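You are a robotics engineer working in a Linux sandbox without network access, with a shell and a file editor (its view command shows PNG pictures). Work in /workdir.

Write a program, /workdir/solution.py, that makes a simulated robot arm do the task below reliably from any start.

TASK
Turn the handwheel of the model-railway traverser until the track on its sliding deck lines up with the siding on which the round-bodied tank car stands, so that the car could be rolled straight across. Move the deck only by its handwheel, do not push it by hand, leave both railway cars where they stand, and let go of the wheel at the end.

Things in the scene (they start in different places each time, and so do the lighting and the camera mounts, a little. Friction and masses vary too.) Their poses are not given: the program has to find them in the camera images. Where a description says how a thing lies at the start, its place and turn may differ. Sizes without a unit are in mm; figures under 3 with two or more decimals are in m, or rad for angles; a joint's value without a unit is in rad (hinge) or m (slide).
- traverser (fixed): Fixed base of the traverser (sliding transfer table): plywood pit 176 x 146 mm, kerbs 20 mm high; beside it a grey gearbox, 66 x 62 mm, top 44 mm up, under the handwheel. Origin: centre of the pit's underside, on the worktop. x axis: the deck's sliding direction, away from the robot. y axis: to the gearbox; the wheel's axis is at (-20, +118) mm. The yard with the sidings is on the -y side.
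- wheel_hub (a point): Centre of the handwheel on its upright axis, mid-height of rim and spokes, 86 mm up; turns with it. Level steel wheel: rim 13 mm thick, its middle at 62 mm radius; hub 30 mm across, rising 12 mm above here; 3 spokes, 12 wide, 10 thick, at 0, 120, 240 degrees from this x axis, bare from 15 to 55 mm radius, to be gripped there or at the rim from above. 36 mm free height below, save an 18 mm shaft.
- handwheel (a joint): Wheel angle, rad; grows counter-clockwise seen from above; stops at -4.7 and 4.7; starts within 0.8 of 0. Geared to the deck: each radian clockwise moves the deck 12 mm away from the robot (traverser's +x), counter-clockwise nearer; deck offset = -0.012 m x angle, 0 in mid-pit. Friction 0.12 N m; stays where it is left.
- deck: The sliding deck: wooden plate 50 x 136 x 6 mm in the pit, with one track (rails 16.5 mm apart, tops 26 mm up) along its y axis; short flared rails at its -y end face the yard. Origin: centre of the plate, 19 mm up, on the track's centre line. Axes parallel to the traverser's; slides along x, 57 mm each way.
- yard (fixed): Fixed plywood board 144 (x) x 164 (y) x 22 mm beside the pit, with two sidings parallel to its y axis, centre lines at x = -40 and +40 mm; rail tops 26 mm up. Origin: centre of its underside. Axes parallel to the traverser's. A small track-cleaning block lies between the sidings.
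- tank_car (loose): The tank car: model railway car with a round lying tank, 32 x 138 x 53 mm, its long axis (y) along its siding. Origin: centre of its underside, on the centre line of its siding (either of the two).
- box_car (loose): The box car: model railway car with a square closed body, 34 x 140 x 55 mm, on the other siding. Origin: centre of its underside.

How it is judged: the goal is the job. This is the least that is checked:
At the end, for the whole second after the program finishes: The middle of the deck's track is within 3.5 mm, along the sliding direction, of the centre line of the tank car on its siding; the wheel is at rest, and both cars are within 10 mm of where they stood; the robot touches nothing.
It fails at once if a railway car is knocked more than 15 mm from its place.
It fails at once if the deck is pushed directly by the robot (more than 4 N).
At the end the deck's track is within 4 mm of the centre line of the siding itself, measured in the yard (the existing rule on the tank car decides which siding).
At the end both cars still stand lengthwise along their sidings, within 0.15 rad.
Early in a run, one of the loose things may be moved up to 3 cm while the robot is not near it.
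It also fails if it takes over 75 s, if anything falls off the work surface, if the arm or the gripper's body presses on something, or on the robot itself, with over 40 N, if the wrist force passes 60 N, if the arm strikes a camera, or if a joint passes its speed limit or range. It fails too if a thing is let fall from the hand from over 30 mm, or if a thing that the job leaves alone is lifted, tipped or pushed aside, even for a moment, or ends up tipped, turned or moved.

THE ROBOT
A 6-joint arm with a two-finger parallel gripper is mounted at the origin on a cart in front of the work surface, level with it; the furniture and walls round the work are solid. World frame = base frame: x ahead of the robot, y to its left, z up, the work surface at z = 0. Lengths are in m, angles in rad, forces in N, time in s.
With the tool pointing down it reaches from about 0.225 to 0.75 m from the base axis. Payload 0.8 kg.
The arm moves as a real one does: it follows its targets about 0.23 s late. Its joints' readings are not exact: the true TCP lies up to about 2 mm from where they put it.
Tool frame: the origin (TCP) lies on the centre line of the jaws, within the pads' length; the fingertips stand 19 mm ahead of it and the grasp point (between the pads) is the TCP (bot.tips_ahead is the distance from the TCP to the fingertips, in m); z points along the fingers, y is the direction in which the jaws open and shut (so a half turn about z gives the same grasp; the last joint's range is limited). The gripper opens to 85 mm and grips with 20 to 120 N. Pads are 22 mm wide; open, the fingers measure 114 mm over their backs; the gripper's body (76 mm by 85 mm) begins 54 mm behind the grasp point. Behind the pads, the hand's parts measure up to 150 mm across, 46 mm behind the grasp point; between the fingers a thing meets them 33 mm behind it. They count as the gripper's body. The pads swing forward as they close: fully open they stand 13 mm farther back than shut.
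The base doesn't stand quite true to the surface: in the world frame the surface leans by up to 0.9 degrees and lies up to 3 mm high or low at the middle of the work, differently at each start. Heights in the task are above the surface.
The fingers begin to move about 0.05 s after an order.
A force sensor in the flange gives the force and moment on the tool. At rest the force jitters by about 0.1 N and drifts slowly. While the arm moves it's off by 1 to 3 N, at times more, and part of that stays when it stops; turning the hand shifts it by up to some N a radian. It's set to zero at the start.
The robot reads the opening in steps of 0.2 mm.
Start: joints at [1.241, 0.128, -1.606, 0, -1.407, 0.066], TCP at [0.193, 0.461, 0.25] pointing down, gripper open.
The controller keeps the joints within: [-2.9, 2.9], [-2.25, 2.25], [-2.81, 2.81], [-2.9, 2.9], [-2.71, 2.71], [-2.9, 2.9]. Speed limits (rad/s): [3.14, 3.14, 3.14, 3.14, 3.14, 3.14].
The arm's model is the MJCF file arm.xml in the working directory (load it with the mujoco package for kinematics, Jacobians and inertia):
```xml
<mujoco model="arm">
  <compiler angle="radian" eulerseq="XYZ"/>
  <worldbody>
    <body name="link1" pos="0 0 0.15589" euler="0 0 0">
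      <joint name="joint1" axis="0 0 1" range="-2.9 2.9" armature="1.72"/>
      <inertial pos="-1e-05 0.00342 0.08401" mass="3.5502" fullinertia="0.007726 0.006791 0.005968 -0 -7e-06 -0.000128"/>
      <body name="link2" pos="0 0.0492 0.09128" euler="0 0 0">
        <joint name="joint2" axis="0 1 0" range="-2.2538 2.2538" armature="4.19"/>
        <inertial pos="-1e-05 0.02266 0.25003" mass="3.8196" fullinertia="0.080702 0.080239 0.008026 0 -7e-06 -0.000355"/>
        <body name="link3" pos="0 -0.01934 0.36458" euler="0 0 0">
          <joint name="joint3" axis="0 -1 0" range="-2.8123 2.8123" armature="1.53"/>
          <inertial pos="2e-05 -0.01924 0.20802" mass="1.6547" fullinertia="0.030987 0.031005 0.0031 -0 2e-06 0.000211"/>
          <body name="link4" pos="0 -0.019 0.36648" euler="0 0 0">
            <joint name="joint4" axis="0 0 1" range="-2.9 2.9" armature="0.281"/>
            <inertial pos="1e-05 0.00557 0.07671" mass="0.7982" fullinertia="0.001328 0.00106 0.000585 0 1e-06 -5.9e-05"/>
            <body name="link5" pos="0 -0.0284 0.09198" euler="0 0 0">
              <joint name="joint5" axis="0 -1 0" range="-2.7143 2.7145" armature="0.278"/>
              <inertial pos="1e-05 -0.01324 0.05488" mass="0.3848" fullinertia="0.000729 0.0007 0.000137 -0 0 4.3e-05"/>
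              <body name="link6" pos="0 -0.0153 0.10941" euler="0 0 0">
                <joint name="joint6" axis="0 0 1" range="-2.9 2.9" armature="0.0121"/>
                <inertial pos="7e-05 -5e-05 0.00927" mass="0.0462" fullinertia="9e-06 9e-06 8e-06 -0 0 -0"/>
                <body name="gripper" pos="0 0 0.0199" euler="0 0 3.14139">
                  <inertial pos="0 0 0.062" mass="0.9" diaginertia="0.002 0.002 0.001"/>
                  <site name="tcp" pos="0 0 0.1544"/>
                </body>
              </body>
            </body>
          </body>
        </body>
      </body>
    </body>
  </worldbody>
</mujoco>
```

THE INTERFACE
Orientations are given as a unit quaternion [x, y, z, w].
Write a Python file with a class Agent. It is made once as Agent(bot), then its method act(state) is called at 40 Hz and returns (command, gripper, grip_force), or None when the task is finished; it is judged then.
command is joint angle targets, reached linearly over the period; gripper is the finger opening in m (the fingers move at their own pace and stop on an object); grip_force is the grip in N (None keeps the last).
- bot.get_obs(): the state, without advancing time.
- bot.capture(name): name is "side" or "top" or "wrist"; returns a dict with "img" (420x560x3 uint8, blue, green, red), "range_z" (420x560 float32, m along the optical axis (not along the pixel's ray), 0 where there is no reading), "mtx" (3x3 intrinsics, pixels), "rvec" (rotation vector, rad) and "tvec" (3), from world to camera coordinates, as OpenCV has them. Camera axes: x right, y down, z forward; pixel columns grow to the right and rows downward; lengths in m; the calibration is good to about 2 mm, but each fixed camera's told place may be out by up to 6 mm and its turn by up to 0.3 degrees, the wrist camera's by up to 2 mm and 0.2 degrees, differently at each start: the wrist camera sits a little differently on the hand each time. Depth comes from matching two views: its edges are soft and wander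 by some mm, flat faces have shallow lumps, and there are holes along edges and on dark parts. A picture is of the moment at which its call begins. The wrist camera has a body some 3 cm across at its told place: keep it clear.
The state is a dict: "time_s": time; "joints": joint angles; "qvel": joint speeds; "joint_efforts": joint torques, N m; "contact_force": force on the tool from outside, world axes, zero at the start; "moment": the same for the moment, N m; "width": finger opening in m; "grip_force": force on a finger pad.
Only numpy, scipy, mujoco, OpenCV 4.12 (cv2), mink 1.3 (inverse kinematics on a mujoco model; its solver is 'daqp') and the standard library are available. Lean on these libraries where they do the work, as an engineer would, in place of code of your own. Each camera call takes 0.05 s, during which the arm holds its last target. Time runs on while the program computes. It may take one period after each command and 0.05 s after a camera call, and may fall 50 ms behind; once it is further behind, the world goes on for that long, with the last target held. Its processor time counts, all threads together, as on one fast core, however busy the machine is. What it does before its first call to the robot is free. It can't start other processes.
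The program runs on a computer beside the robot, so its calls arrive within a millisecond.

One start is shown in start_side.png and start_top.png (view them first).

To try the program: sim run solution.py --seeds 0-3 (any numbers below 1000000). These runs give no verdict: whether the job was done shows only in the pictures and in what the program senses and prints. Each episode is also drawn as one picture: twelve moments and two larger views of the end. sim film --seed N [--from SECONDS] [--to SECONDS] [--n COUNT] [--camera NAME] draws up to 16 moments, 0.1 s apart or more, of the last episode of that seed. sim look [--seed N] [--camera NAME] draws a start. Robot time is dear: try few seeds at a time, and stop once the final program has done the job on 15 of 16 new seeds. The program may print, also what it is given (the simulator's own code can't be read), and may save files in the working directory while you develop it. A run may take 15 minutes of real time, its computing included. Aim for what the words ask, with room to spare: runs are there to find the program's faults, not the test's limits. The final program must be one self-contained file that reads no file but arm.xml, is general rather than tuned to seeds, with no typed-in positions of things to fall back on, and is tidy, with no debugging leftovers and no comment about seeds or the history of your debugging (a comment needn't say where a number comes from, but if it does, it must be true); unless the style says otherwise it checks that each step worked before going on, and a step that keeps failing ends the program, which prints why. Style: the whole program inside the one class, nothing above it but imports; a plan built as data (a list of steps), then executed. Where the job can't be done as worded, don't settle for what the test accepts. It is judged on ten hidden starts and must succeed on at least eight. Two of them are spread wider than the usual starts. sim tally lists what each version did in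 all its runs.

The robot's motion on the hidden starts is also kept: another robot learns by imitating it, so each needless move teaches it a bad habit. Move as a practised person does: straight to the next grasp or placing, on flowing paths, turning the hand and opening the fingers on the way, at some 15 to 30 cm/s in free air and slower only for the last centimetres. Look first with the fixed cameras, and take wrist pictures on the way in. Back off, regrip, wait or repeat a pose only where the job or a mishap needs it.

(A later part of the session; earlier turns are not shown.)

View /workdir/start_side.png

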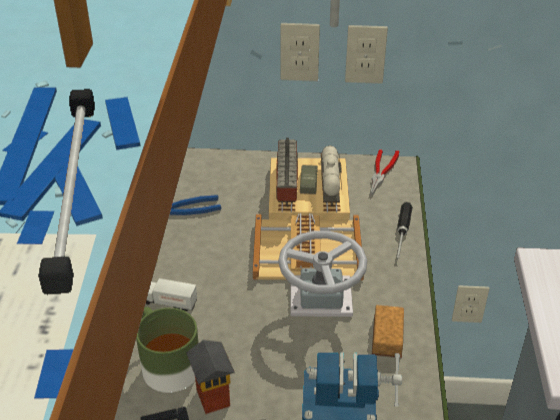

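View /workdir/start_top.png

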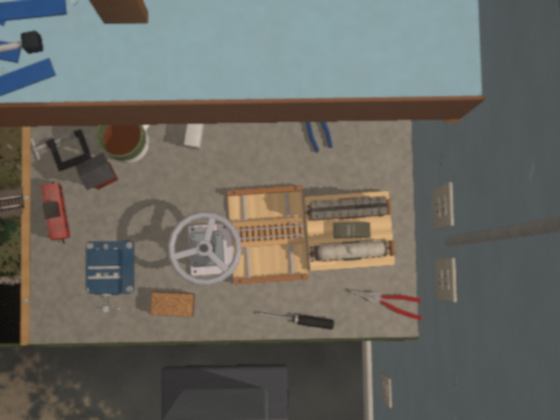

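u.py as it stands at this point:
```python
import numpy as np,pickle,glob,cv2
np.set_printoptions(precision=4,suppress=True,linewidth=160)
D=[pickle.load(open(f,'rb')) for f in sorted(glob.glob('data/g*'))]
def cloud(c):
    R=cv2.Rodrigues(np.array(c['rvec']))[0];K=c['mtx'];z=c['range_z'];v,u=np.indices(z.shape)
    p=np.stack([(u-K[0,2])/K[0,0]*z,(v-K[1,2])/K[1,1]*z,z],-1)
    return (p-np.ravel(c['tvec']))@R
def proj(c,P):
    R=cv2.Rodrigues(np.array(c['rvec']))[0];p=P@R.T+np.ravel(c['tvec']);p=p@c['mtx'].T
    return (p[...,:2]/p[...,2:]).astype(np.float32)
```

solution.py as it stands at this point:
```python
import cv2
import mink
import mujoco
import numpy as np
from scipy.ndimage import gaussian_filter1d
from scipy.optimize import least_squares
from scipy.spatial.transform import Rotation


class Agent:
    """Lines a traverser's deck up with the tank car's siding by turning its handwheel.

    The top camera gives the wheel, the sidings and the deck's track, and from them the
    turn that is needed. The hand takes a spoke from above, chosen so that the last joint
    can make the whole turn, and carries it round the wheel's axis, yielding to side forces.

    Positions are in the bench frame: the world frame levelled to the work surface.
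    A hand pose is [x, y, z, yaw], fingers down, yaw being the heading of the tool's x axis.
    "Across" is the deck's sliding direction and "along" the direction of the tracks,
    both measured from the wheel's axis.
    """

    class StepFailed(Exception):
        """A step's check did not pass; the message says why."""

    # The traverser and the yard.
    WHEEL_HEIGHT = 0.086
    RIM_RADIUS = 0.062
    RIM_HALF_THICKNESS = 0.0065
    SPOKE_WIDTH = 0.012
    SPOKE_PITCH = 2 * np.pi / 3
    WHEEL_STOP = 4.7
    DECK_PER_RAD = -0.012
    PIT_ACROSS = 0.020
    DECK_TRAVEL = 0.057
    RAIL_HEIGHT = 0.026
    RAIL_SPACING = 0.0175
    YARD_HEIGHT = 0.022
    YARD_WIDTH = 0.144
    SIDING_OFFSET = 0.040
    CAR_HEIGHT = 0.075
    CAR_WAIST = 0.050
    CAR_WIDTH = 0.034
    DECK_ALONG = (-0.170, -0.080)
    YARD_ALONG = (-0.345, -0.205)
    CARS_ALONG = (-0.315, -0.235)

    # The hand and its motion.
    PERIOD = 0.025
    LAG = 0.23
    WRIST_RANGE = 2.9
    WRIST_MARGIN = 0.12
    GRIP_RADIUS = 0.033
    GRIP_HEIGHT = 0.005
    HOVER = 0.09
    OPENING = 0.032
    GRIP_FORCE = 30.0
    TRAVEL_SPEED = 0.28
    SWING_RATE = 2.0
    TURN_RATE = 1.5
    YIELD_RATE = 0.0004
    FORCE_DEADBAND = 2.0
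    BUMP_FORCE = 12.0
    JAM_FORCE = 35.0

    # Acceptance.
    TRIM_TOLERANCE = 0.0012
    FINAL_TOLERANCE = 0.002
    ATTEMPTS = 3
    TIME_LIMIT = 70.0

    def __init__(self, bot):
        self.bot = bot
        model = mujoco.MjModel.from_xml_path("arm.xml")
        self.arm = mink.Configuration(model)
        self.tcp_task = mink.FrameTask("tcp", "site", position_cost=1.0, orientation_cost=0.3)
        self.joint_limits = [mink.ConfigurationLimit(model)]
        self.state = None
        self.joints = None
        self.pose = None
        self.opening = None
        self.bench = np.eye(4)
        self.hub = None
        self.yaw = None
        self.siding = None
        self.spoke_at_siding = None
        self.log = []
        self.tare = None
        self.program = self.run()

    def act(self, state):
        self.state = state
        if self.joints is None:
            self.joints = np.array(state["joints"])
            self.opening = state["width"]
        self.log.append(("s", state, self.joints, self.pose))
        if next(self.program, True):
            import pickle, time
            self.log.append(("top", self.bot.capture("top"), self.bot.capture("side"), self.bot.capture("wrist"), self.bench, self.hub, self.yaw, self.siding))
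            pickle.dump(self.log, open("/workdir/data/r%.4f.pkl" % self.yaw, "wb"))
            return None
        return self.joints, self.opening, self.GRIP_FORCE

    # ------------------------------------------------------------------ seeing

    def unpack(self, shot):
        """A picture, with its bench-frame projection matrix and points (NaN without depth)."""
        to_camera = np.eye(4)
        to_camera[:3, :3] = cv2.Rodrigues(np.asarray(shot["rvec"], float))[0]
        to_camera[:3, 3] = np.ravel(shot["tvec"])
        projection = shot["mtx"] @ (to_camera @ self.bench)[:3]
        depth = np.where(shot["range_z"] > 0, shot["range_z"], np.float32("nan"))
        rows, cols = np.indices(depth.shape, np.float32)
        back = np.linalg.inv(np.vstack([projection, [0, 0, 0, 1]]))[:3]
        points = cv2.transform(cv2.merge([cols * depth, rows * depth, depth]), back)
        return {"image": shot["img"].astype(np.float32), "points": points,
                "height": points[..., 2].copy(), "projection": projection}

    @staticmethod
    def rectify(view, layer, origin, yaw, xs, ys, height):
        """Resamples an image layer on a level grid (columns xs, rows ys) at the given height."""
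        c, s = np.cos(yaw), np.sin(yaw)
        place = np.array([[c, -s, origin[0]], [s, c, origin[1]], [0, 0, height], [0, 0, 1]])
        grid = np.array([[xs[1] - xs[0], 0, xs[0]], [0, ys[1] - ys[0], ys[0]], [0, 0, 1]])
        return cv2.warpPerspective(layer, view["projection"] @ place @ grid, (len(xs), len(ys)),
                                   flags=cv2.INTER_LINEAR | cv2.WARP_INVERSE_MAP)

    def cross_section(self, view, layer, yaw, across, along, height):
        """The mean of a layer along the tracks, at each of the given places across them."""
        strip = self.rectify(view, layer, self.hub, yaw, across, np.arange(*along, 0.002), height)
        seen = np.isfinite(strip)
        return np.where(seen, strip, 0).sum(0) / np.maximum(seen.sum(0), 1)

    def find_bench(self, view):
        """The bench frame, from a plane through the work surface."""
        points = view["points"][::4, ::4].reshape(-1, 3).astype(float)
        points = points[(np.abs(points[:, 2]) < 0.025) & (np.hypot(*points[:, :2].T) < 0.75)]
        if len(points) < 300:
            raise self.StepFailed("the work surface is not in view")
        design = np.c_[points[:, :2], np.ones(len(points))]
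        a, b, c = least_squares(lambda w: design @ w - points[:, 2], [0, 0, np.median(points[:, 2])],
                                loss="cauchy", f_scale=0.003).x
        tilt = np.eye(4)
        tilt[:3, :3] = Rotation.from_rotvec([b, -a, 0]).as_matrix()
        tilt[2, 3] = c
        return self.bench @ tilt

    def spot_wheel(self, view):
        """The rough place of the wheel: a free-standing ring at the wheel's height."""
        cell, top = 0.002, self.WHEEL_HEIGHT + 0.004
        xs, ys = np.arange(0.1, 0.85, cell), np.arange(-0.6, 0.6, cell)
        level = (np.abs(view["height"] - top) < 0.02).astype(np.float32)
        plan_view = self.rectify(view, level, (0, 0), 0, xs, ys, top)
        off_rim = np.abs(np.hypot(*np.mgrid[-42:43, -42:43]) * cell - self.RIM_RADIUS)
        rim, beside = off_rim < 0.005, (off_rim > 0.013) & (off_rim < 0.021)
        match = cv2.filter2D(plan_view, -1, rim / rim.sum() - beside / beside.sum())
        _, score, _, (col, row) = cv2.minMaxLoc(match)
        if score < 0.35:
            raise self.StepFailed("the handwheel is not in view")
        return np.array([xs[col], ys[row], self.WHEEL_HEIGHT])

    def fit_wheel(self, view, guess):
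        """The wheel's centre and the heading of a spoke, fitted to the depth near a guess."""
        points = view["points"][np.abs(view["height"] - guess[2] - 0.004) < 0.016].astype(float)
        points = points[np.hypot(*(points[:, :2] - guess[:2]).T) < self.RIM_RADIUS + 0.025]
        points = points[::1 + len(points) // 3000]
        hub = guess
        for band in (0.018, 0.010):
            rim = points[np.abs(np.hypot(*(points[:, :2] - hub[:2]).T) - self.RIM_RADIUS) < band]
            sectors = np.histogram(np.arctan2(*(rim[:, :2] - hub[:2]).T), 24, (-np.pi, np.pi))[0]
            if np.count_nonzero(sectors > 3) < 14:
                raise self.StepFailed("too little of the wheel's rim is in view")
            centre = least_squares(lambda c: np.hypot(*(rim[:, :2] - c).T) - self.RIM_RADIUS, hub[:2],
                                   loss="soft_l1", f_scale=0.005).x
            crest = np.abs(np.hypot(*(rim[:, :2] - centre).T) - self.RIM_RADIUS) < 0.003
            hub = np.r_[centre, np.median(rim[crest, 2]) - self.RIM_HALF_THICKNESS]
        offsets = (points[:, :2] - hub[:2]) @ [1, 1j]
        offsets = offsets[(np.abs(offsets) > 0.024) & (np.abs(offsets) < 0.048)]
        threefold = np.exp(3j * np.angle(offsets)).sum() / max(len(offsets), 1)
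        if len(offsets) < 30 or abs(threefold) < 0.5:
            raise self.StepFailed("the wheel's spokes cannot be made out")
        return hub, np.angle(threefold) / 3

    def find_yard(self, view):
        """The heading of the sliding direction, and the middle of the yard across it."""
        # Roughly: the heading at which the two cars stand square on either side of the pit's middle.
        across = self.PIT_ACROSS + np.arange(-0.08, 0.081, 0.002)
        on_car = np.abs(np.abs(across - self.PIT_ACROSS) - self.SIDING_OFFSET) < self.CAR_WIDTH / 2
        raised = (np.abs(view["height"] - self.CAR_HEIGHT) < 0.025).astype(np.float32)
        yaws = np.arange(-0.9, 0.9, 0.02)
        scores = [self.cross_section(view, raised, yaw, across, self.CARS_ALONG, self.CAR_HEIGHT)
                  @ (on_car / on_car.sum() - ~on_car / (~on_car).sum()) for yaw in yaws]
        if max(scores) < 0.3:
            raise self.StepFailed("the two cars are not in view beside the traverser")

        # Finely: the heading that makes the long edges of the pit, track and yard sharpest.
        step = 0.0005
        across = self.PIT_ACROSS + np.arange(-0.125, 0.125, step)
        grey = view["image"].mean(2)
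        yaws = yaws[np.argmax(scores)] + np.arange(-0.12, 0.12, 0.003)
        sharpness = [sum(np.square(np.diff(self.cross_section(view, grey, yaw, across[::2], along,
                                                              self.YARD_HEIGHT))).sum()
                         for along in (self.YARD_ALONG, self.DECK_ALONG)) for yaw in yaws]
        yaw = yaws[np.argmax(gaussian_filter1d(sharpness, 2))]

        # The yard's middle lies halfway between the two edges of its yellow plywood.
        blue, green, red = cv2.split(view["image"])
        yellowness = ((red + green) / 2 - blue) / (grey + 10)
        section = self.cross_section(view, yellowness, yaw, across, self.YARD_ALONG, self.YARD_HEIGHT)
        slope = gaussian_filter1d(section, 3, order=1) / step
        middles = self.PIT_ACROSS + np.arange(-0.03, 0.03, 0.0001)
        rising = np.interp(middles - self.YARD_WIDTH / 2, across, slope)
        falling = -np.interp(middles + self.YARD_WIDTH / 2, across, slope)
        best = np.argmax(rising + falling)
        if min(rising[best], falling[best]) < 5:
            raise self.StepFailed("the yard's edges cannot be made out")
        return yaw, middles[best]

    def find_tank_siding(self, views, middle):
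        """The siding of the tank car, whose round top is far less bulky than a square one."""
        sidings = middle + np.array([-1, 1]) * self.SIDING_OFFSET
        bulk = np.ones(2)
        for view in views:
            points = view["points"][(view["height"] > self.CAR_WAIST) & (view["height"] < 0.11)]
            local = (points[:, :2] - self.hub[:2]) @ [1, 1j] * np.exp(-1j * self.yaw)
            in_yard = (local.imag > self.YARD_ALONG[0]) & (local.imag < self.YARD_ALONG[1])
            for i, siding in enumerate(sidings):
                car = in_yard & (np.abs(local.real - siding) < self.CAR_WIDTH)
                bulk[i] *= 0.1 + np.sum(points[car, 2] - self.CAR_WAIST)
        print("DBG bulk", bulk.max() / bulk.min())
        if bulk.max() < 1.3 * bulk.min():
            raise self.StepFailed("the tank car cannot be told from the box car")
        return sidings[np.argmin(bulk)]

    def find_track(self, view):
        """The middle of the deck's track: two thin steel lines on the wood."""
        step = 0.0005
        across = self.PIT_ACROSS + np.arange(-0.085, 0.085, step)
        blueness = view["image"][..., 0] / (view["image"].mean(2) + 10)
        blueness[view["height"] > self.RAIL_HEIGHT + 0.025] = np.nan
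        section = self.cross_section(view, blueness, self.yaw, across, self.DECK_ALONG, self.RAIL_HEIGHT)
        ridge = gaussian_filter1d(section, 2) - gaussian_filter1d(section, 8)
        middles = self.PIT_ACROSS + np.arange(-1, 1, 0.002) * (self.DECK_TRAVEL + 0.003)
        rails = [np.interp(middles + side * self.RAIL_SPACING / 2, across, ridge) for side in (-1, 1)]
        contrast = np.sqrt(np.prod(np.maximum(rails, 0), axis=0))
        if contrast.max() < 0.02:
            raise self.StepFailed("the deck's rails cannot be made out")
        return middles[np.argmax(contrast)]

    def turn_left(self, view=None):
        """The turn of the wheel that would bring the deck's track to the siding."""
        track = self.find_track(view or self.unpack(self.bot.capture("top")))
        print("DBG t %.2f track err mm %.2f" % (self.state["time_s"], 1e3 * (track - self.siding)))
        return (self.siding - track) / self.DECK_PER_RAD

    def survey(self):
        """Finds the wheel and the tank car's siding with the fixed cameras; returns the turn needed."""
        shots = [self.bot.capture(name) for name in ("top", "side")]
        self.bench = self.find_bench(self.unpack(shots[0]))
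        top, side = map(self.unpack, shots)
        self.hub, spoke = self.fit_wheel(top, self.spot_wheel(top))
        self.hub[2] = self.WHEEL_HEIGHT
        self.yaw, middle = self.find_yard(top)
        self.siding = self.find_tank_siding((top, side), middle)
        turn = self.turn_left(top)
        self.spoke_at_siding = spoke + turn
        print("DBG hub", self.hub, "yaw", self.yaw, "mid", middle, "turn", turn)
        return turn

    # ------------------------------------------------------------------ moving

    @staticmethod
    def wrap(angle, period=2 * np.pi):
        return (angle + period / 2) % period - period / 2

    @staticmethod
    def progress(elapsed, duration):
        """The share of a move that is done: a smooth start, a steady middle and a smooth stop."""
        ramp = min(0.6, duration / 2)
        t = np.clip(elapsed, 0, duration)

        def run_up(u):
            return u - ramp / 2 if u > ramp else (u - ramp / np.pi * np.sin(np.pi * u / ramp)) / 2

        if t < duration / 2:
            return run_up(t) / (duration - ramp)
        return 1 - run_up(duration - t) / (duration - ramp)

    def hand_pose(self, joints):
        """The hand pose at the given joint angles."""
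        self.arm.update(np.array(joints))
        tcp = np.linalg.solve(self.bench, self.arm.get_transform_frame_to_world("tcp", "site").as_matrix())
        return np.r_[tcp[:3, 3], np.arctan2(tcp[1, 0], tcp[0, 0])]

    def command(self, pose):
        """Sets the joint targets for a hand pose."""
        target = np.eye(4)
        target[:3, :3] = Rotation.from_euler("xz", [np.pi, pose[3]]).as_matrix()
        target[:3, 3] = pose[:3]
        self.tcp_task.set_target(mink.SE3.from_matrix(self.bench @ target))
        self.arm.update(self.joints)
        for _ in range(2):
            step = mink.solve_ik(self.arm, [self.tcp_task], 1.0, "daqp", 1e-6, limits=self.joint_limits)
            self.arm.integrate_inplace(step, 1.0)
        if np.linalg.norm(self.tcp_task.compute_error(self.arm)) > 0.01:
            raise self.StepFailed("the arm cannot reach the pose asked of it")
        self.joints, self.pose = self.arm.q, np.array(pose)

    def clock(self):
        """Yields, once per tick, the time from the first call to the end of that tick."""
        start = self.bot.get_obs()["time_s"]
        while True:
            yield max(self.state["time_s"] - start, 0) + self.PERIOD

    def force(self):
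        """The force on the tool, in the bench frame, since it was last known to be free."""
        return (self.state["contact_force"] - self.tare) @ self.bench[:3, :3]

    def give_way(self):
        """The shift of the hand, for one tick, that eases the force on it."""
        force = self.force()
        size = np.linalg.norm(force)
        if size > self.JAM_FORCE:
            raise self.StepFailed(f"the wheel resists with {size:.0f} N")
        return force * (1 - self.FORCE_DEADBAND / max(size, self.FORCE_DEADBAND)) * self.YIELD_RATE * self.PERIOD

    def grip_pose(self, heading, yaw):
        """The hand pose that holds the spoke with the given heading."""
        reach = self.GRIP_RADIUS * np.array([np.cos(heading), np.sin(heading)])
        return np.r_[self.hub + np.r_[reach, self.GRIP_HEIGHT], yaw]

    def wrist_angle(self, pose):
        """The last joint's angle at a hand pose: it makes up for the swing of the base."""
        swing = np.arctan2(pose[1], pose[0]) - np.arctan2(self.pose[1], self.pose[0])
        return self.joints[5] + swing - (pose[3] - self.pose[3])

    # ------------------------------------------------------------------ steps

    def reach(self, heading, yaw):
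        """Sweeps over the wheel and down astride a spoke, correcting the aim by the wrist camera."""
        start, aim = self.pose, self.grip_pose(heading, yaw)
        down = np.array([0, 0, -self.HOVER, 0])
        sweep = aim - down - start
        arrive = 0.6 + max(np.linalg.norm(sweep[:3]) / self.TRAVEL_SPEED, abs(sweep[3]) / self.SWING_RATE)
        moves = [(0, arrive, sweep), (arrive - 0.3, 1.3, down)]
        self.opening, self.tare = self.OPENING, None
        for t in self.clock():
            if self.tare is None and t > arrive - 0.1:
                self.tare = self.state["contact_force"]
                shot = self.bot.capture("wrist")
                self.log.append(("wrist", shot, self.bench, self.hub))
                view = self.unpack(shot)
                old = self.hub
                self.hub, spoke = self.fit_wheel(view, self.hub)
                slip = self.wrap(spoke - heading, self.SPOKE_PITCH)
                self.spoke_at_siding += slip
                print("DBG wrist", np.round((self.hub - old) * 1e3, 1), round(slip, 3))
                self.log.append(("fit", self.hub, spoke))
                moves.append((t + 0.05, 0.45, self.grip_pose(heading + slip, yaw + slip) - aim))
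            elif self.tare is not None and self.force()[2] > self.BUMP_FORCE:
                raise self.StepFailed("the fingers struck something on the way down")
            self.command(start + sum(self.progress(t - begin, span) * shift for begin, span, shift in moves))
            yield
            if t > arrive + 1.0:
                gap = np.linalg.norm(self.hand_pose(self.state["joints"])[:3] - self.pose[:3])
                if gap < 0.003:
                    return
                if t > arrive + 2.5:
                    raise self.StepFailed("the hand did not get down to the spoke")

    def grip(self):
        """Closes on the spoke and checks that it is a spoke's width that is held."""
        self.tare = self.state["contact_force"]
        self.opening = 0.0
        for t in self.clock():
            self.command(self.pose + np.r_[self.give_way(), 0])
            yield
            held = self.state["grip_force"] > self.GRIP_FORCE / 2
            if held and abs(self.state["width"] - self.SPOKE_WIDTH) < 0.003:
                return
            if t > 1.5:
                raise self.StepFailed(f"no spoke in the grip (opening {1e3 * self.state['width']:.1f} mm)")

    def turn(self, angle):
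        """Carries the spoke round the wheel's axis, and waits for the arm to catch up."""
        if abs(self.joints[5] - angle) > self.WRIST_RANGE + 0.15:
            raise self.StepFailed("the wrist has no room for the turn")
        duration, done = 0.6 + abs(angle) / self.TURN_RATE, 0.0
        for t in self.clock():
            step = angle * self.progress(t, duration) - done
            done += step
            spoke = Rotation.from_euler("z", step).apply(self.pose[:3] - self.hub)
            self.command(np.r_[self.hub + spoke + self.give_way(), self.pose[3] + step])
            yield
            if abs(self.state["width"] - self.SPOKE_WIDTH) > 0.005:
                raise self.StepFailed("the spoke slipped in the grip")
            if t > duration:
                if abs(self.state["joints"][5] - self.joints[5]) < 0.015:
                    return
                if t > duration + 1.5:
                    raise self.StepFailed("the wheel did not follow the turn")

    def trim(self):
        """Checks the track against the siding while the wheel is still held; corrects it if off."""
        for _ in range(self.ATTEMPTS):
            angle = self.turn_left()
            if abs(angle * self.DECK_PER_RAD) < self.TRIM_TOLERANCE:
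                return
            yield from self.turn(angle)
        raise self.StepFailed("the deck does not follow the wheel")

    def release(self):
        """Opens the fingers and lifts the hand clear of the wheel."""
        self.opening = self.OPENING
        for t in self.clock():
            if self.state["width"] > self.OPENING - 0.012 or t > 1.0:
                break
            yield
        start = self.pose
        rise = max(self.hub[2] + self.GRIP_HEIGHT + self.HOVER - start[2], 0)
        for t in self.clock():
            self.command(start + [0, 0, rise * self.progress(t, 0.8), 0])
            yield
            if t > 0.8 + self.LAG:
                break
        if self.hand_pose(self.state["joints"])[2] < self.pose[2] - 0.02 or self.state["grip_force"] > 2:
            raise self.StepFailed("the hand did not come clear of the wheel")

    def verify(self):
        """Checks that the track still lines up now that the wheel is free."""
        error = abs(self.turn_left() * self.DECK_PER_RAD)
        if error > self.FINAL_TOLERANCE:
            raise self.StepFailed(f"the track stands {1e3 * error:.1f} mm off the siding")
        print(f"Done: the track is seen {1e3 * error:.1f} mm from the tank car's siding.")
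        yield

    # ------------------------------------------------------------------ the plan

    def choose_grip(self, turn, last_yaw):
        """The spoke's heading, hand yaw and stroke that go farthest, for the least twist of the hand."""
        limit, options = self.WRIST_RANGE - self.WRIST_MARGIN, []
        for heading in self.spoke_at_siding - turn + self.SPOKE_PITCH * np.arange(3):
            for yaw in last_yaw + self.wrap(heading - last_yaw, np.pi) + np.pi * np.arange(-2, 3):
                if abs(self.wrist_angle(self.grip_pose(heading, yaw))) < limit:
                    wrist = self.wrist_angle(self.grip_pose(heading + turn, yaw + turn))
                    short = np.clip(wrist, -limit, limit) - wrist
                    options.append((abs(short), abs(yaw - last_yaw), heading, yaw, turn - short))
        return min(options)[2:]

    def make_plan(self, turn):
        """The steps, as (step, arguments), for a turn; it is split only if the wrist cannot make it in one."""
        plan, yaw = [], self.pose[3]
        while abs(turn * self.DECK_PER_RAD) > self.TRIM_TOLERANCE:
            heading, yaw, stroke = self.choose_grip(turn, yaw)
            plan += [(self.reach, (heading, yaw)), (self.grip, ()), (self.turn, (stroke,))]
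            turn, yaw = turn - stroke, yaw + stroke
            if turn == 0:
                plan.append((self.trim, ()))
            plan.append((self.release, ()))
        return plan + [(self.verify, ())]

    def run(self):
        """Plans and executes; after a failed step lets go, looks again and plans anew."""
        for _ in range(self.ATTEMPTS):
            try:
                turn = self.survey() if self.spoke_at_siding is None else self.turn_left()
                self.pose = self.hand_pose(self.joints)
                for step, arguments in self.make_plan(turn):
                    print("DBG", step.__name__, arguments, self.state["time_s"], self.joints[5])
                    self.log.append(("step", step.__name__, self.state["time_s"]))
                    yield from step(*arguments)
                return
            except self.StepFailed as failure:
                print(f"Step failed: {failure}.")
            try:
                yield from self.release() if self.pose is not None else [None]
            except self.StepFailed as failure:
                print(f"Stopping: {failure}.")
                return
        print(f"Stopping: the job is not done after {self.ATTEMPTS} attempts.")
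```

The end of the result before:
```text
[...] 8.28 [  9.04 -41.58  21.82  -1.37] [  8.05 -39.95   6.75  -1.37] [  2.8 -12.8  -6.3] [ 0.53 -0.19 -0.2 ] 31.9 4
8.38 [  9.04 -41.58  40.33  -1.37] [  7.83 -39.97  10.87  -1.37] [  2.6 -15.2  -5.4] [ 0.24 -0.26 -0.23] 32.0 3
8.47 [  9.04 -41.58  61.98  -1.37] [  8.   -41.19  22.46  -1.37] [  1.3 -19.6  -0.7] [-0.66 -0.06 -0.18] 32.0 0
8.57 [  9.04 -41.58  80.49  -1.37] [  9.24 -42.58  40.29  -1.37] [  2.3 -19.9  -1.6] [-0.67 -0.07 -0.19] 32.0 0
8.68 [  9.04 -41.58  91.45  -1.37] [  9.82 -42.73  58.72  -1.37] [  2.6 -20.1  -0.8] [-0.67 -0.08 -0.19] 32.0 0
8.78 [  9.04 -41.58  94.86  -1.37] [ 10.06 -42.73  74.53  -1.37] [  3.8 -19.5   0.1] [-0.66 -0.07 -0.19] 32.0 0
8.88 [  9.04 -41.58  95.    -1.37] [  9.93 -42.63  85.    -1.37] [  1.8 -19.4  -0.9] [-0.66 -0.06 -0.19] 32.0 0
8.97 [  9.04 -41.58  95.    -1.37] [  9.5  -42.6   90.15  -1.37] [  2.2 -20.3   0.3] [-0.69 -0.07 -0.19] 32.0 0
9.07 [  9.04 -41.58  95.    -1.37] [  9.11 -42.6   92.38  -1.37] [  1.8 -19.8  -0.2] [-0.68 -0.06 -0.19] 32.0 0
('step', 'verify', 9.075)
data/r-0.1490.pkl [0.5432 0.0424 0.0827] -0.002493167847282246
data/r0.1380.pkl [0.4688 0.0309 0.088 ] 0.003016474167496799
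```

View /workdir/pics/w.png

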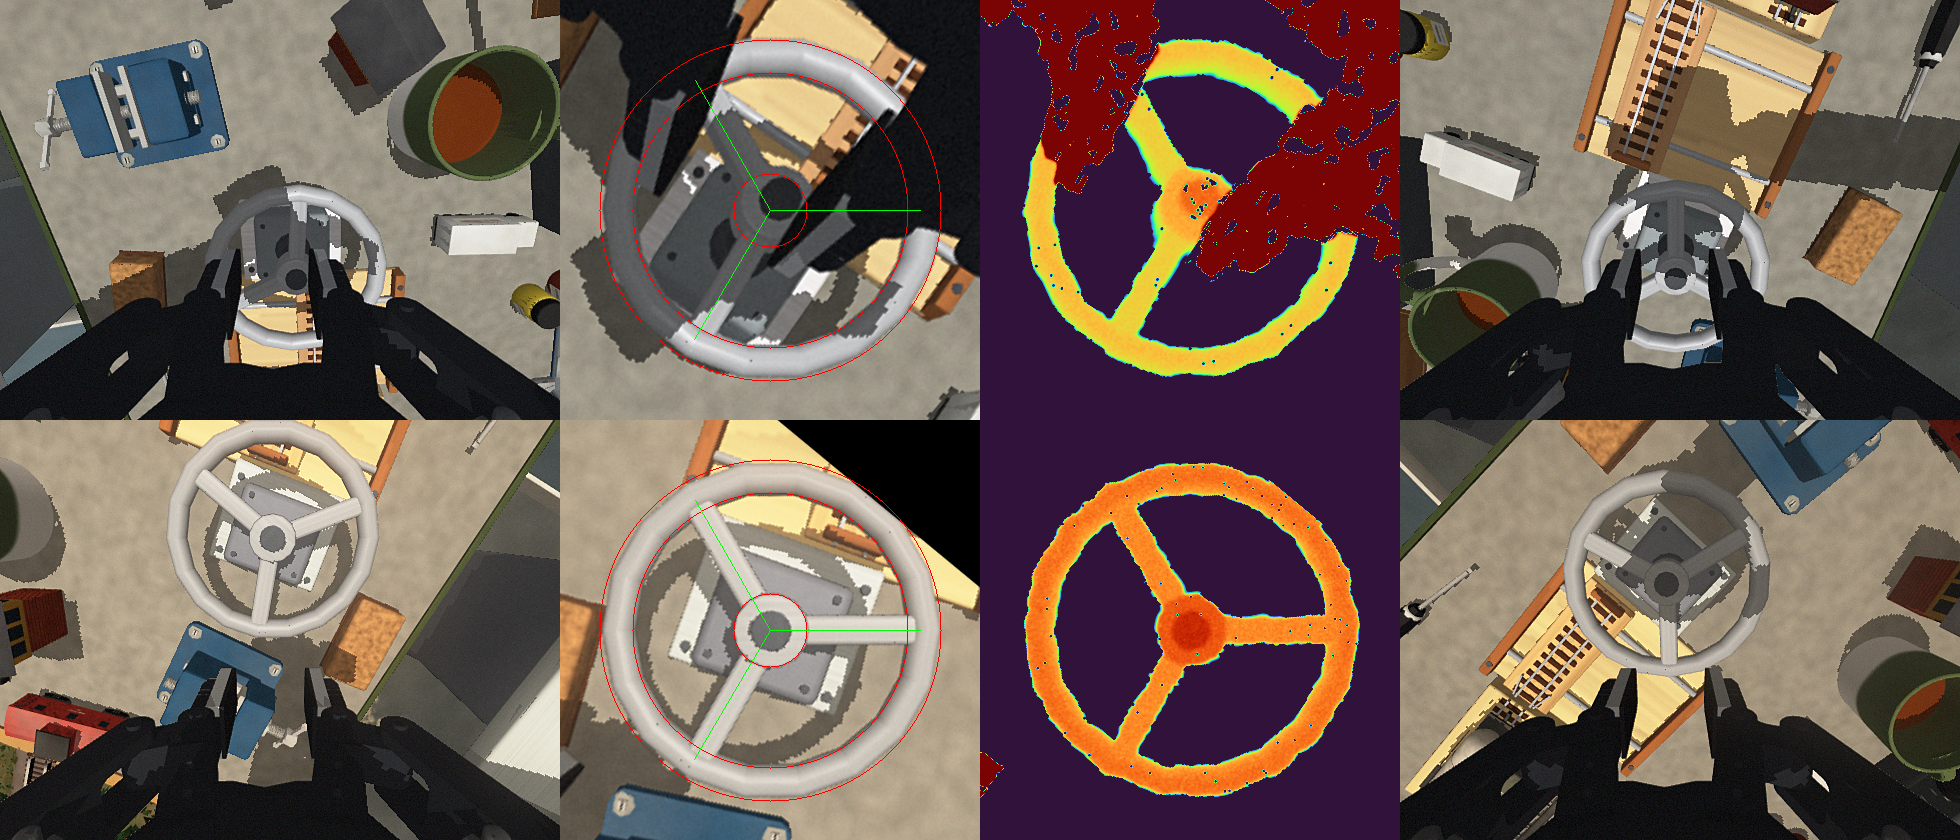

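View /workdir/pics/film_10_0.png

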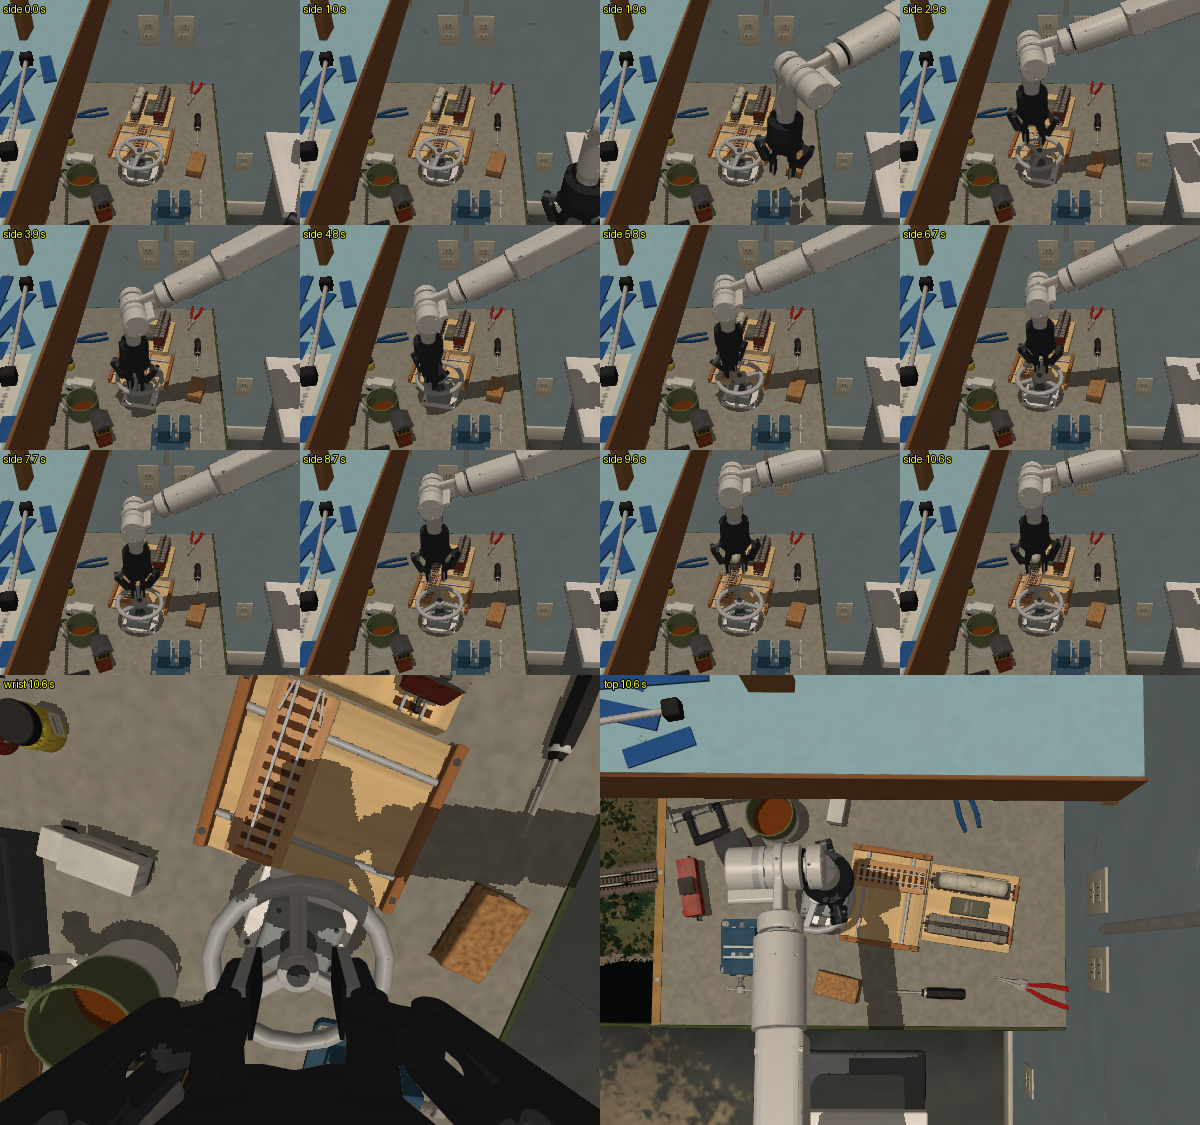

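```bash
cd /workdir; cat > m.py <<'E'
from u import *
from solution import Agent
import sys
a=Agent(None);ims=[]
for f in sys.argv[1:]:
    L=pickle.load(open(f,'rb'));_,top,side,wr,a.bench,a.hub,a.yaw,sid=L[-1]
    fit=[e for e in L if e[0]=='fit'][0]
    v=a.unpack(wr);h,sp=a.fit_wheel(v,a.hub)
    S=[e for e in L if e[0]=='s'];tg=[e[2] for e in L if e[0]=='step' and e[1]=='grip'][0]
    j=[a.hand_pose(e[1]['joints'])[3] for e in S if e[1]['time_s']>=tg];j=np.unwrap(j)
    print(f,'hub',h-a.hub,'start angle',a.wrap(fit[2]-a.yaw,2.0944),'hand turn',j[-1]-j[0],'resid',a.wrap(sp-fit[2]-j[-1]+j[0],2.0944),'siding',sid-.02,'top track',a.find_track(a.unpack(top))-.02)
    try: print('wrist track',a.find_track(v)-.02)
    except Exception as e: print(e)
    xs=np.arange(-.09,.13,.0005);ys=np.arange(-.38,.08,.0005)
    for c in(top,wr):
        im=a.rectify(a.unpack(c),c['img'],a.hub,a.yaw,xs,ys,.026);im[::3,int(round((sid-xs[0])/.0005))]=(0,0,255);ims.append(im)
cv2.imwrite('pics/r.png',np.hstack(ims))
E
python3 m.py data/r*
```

View /workdir/pics/r.png

```text
data/r-0.1490.pkl hub [-0.0008 -0.0012  0.0003] start angle -0.6128459460297723 hand turn -2.7045716633249484 resid -0.014195176574383295 siding 0.0424999999999998 top track 0.04272000000000009
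wrist track 0.037800000000000084
data/r0.1380.pkl hub [ 0.0011 -0.001   0.0001] start angle -0.36086392241717014 hand turn 3.699765052493577 resid 0.02544830785939678 siding -0.043500000000000164 top track -0.04415999999999999
wrist track -0.04127999999999998
```

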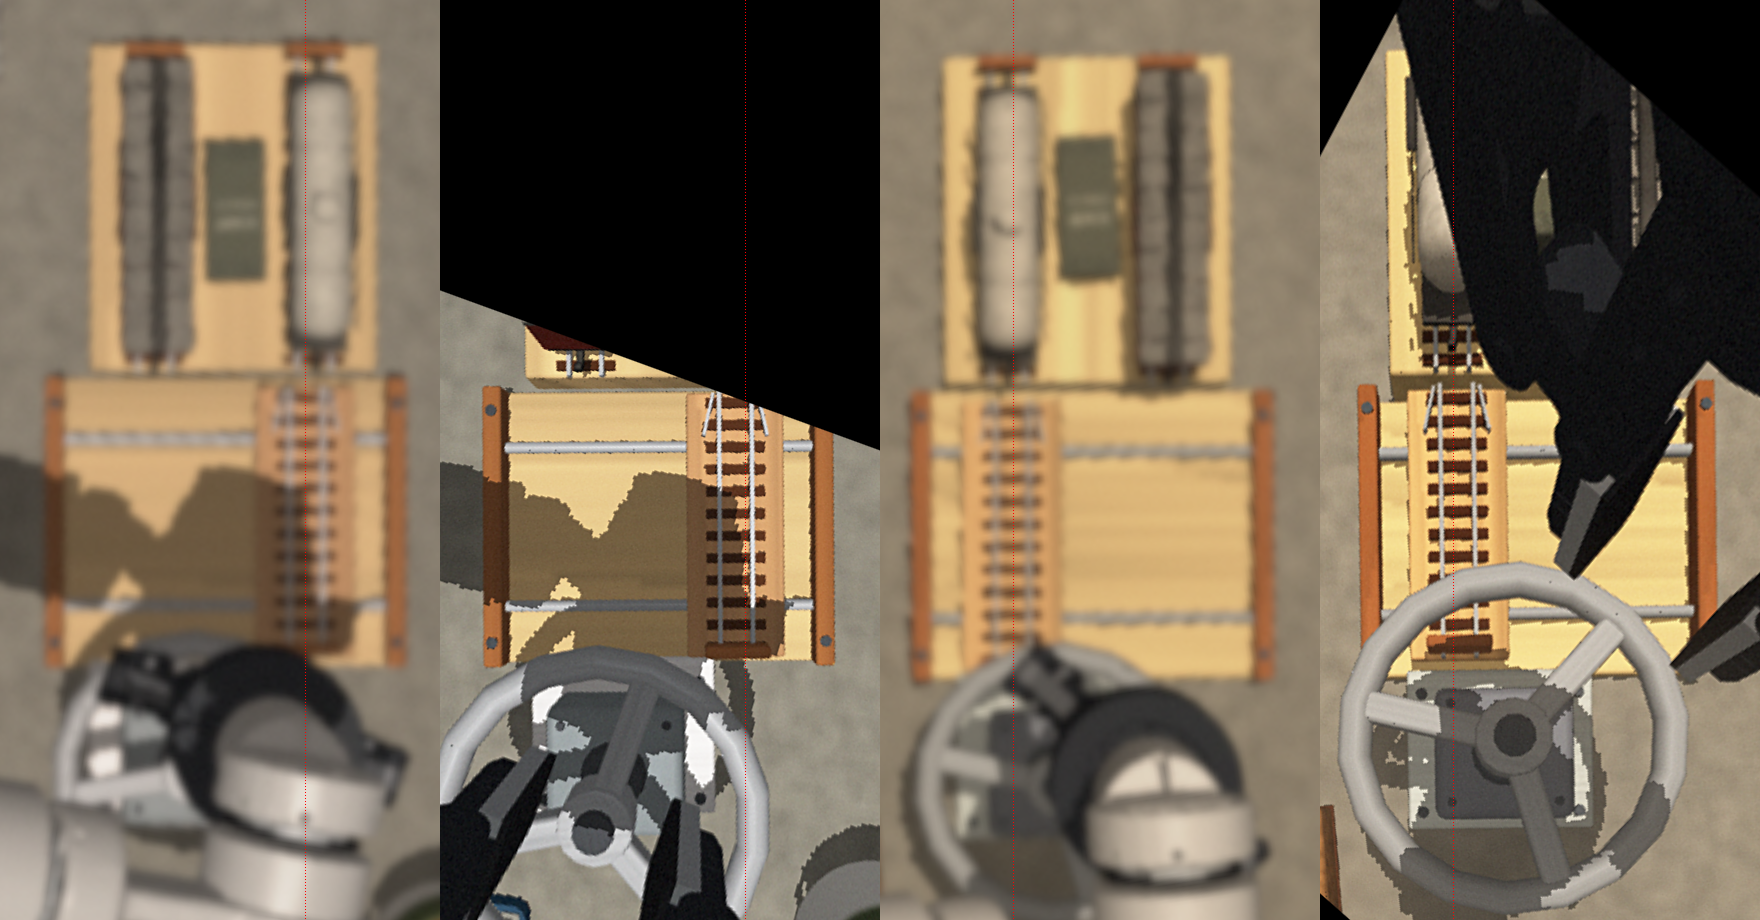

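```bash
cd /workdir; cat > o.py <<'E'
from u import *
import matplotlib; matplotlib.use('Agg'); import matplotlib.pyplot as plt
E
cat > o.py <<'E'
from u import *
im=np.full((700,1800,3),255,np.uint8)
L=pickle.load(open('data/r-0.1490.pkl','rb'))
for k,cs in enumerate(([D[1]['top'],D[1]['side']],L[-1][1:3])):
  for c,col in zip(cs,((255,0,0),(0,0,255))):
    P=cloud(c)[c['range_z']>0];P=P[(abs(P[:,1]-.03)<.2)&(P[:,0]>0)&(P[:,0]<.89)&(P[:,2]>-.02)&(P[:,2]<.67)]
    im[(670-P[:,2]*1000).astype(int),(P[:,0]*1000).astype(int)+900*k]=col
for x in range(0,1800,100):im[:,x]=200
for z in range(70,700,100):im[z]=200
cv2.imwrite('pics/o.png',im)
E
python3 o.py
```

View /workdir/pics/o.png

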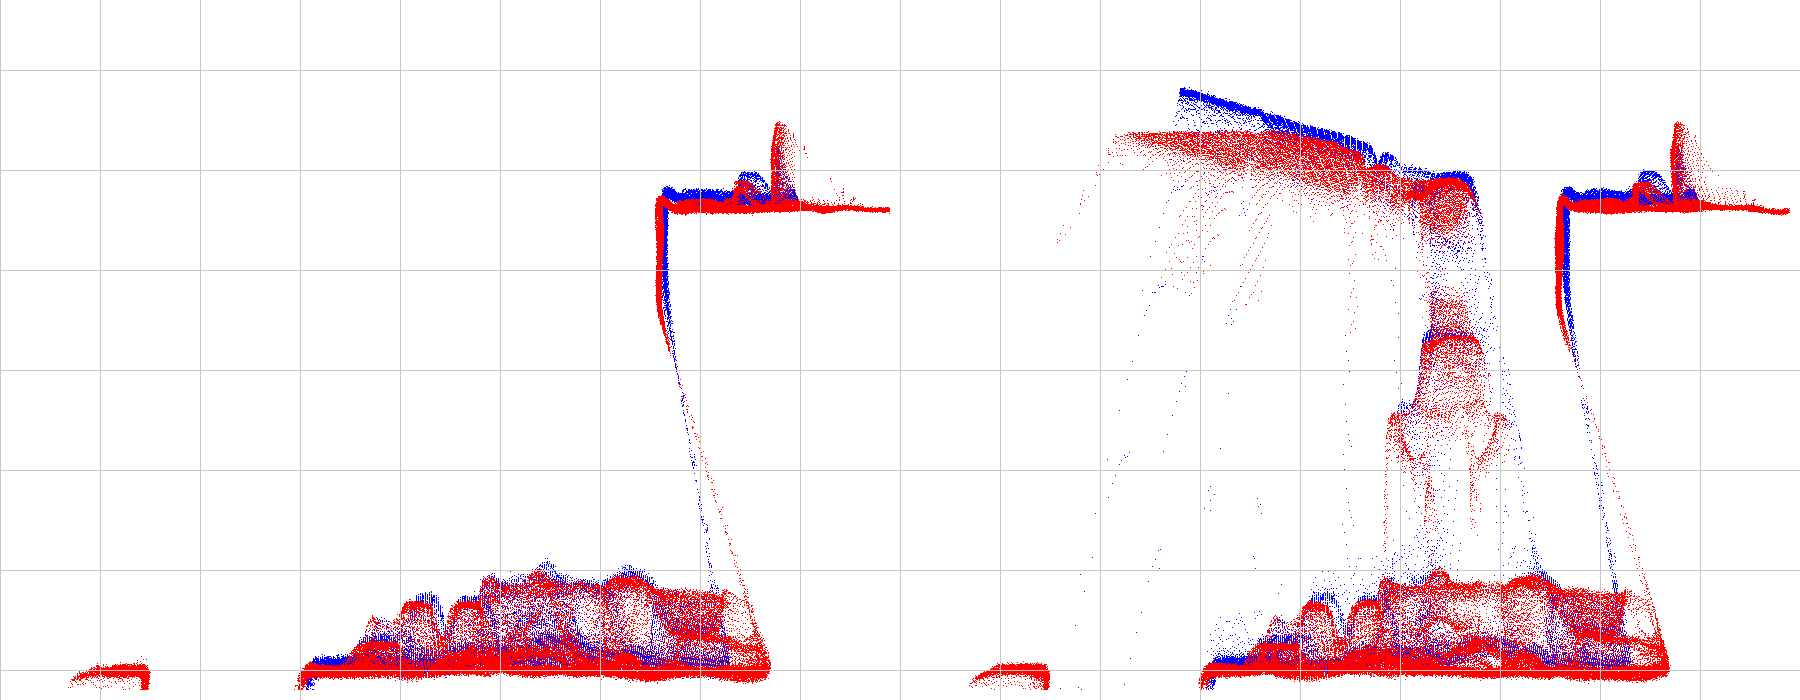

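```bash
cd /workdir; cat > edit2.py <<'E'
s=open('solution.py').read()
def R(a,b,n=1):
    global s
    assert s.count(a)>=1,a
    s=s.replace(a,b)
R(", yielding to side forces.",". The top\n    camera checks the result before and after the wheel is let go.")
R('''    both measured from the wheel's axis.
''','''    both measured from `origin`, the wheel's axis as the top camera sees it, so that this
    camera's own error cancels. The hand works from `hub`, which the wrist camera refines.
''')
R("    WHEEL_STOP = 4.7\n","");R("    TIME_LIMIT = 70.0\n","")
R("    YIELD_RATE = 0.0004\n    FORCE_DEADBAND = 2.0\n","")
R("JAM_FORCE = 35.0","JAM_FORCE = 42.0")
R("HOVER = 0.09\n","HOVER = 0.07\n    LIFT = 0.05\n    WIDE_OPEN = 0.085\n")
R("TRIM_TOLERANCE = 0.0012","TRIM_TOLERANCE = 0.0015")
R("        self.hub = None\n","        self.origin = None\n        self.hub = None\n")
R("        self.tare = None\n","")
R("layer, self.hub, yaw","layer, self.origin, yaw")
R("(points[:, :2] - self.hub[:2]) @ [1, 1j] * np","(points[:, :2] - self.origin) @ [1, 1j] * np")
R('''        self.hub, spoke = self.fit_wheel(top, self.spot_wheel(top))
        self.hub[2] = self.WHEEL_HEIGHT
''','''        hub, spoke = self.fit_wheel(top, self.spot_wheel(top))
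        self.origin, self.hub = hub[:2], np.r_[hub[:2], self.WHEEL_HEIGHT]
''')
R('''        turn = self.turn_left(top)
''','''        if abs(self.siding - self.PIT_ACROSS) > self.DECK_TRAVEL + self.FINAL_TOLERANCE:
            raise self.StepFailed("the tank car's siding lies beyond the deck's travel")
        turn = self.turn_left(top)
''')
R("turn_left","turn_needed")
a=s.index("    def force(self)");b=s.index("    def grip_pose");s=s[:a]+s[b:]
a=s.index("    def reach(self");b=s.index("    def trim(")
s=s[:a]+'''    def reach(self, heading, yaw):
        """Sweeps over the wheel and down astride a spoke, correcting the aim by the wrist camera."""
        start, aim = self.pose, self.grip_pose(heading, yaw)
        down = np.array([0, 0, -self.HOVER, 0])
        sweep = aim - down - start
        arrive = 0.6 + max(np.linalg.norm(sweep[:3]) / self.TRAVEL_SPEED, abs(sweep[3]) / self.SWING_RATE)
        moves = [(0, arrive, sweep), (arrive - 0.25, 1.15, down)]
        free_force = None
        self.opening = self.WIDE_OPEN  # keeps the fingers out of the wrist picture
        for t in self.clock():
            if free_force is None and t > arrive - 0.15:
                free_force = self.state["contact_force"]
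                shot = self.bot.capture("wrist")  # DBG
                self.log.append(("wrist", shot, self.bench, self.hub)); old = self.hub  # DBG
                self.hub, spoke = self.fit_wheel(self.unpack(shot), self.hub)
                twist = self.wrap(spoke - heading, self.SPOKE_PITCH)
                print("DBG wrist", np.round((self.hub - old) * 1e3, 1), round(twist, 3))
                self.log.append(("fit", self.hub, spoke))
                self.spoke_at_siding += twist
                moves.append((t + 0.05, 0.45, self.grip_pose(heading + twist, yaw + twist) - aim))
                self.opening = self.OPENING
            elif free_force is not None and (self.state["contact_force"] - free_force)[2] > self.BUMP_FORCE:
                raise self.StepFailed("the fingers struck something on the way down")
            self.command(start + sum(self.progress(t - begin, span) * shift for begin, span, shift in moves))
            yield
            if t > arrive + 0.9:
                if np.linalg.norm(self.hand_pose(self.state["joints"])[:3] - self.pose[:3]) < 0.004:
                    return
                if t > arrive + 2.5:
                    raise self.StepFailed("the hand did not get down to the spoke")

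    def grip(self):
        """Closes on the spoke and checks that it is a spoke's width that is held."""
        self.opening = 0.0
        for t in self.clock():
            yield
            held = self.state["grip_force"] > self.GRIP_FORCE / 2
            if held and abs(self.state["width"] - self.SPOKE_WIDTH) < 0.003:
                return
            if t > 1.5:
                raise self.StepFailed(f"no spoke in the grip (opening {1e3 * self.state['width']:.1f} mm)")

    def turn(self, angle):
        """Carries the spoke round the wheel's axis; the arm's own give takes up small errors."""
        start, resting_force = self.pose, self.state["contact_force"]

        def turned(by):
            return np.r_[self.hub + Rotation.from_euler("z", by).apply(start[:3] - self.hub), start[3] + by]

        if abs(self.wrist_angle(turned(angle))) > self.WRIST_RANGE - 0.02:
            raise self.StepFailed("the wrist has no room for the turn")
        duration = 0.6 + abs(angle) / self.TURN_RATE
        for t in self.clock():
            self.command(turned(angle * self.progress(t, duration)))
            yield
            wrist_lag = abs(self.state["joints"][5] - self.joints[5])
            force = np.linalg.norm(self.state["contact_force"] - resting_force)
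            if force > self.JAM_FORCE or wrist_lag > 2 * self.LAG * self.TURN_RATE or t > duration + 1.5:
                raise self.StepFailed("the wheel resists the turn")
            if abs(self.state["width"] - self.SPOKE_WIDTH) > 0.005:
                raise self.StepFailed("the spoke slipped in the grip")
            if t > duration and wrist_lag < 0.02:
                return

'''+s[b:]
R('''        rise = max(self.hub[2] + self.GRIP_HEIGHT + self.HOVER - start[2], 0)''','''        rise = max(self.hub[2] + self.GRIP_HEIGHT + self.LIFT - start[2], 0)''')
R("self.progress(t, 0.8)","self.progress(t, 0.6)");R("t > 0.8 + self.LAG","t > 0.6 + self.LAG")
R('''            try:
                yield from self.release() if self.pose is not None else [None]
''','''            if self.pose is None:
                yield
                continue
            try:
                self.joints = np.array(self.state["joints"])
                self.pose = self.hand_pose(self.joints)
                yield from self.release()
''')
open('solution.py','w').write(s)
E
python3 edit2.py; sed -i 's/L\[-1\]$/L[-1]/' m.py; sed -i 's/self.bench, self.hub, self.yaw, self.siding))/self.bench, self.hub, self.yaw, self.siding, self.origin))/' solution.py; rm data/r*; sim run solution.py --seeds 0-3
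```

```text
seed 0: ran (9.12 s)
  peaks (forces smoothed over 0.04 s; joint_speed as a share of its limit): {'wrist_N': 14.17, 'joint_speed': 0.45}
  printed:
    DBG bulk 7.431018315213
    DBG t 0.00 track err mm -36.26
    DBG hub [0.54742913 0.041754   0.086     ] yaw -0.14899999999999924 mid 0.02249999999999981 turn -3.021666666666645
    DBG reach (np.float64(1.3771442875638678), np.float64(1.3771442875638678)) 0.0 0.0658972462903889
    DBG wrist [-3.2  1.3 -3.6] -0.034
    DBG grip () 3.575 -1.1576647658440915
    DBG turn (np.float64(-3.021666666666645),) 3.775 -1.1576647658440915
    DBG trim () 6.575 1.7484765066195038
    DBG t 6.58 track err mm -0.74
    DBG release () 6.575 1.7484765066195038
    DBG verify () 7.6 1.7487498574731393
    DBG t 7.60 track err mm -0.26
    Done: the track is seen 0.3 mm from the tank car's siding.
seed 1: ran (9.52 s)
  peaks (forces smoothed over 0.04 s; joint_speed as a share of its limit): {'wrist_N': 18.04, 'joint_speed': 0.5}
  printed:
    DBG bulk 4.349480652367772
    DBG t 0.00 track err mm 47.22
    DBG hub [0.4648818  0.03591235 0.086     ] yaw 0.138000000000001 mid 0.01649999999999984 turn 3.9350000000000183
    DBG reach (np.float64(1.9104592422577222), np.float64(-1.2311334113320709)) 0.0 0.06590089124063048
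    DBG wrist [ 3.9 -5.4  1.9] -0.047
    DBG grip () 3.375 1.4772385216536217
    DBG turn (np.float64(3.9350000000000183),) 3.575 1.4772385216536217
    DBG trim () 6.975 -2.5648793037523525
    DBG t 6.97 track err mm 0.30
    DBG release () 6.975 -2.5648793037523525
    DBG verify () 8.0 -2.564761402629214
    DBG t 8.00 track err mm 0.30
    Done: the track is seen 0.3 mm from the tank car's siding.
seed 2: ran (10.1 s)
  peaks (forces smoothed over 0.04 s; joint_speed as a share of its limit): {'wrist_N': 25.46, 'joint_speed': 0.5}
  printed:
    DBG bulk 4.302804943268443
    DBG t 0.00 track err mm -50.30
    DBG hub [ 0.47110307 -0.02257291  0.086     ] yaw 0.06900000000000095 mid 0.019499999999999823 turn -4.191666666666649
    DBG reach (np.float64(5.019587058793542), np.float64(1.8779944052037487)) 0.0 0.06590167891979785
    DBG wrist [-4.9  0.5 -6.4] 0.004
    DBG grip () 3.775 -1.9386196986568491
    DBG turn (np.float64(-4.191666666666649),) 3.975 -1.9386196986568491
    DBG trim () 7.55 2.369639082836997
    DBG t 7.55 track err mm -0.74
    DBG release () 7.55 2.369639082836997
    DBG verify () 8.575 2.3699521762190052
    DBG t 8.57 track err mm -0.26
    Done: the track is seen 0.3 mm from the tank car's siding.
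seed 3: ran (9.02 s)
  peaks (forces smoothed over 0.04 s; joint_speed as a share of its limit): {'wrist_N': 14.33, 'joint_speed': 0.49}
  printed:
    DBG bulk 3.044033686134841
    DBG t 0.00 track err mm 35.36
    DBG hub [0.50932979 0.02190076 0.086     ] yaw 0.02400000000000091 mid 0.015999999999999844 turn 2.9466666666666836
    DBG reach (np.float64(2.90800862678322), np.float64(-0.2335840268065732)) 0.0 0.06589976709018086
    DBG wrist [ 1.   5.2 -0.1] -0.041
    DBG grip () 3.525 0.4216745269933959
    DBG turn (np.float64(2.9466666666666836),) 3.725 0.4216745269933959
    DBG trim () 6.475 -2.5867732361934013
    DBG t 6.47 track err mm 0.32
    DBG release () 6.475 -2.5867732361934013
    DBG verify () 7.5 -2.5868114406609783
    DBG t 7.50 track err mm 0.20
    Done: the track is seen 0.2 mm from the tank car's siding.
seed 0 drawn, picture: /workdir/pics/film_14_0.png
seed 1 drawn, picture: /workdir/pics/film_14_1.png
seed 2 drawn, picture: /workdir/pics/film_14_2.png
seed 3 drawn, picture: /workdir/pics/film_14_3.png
4 run
```

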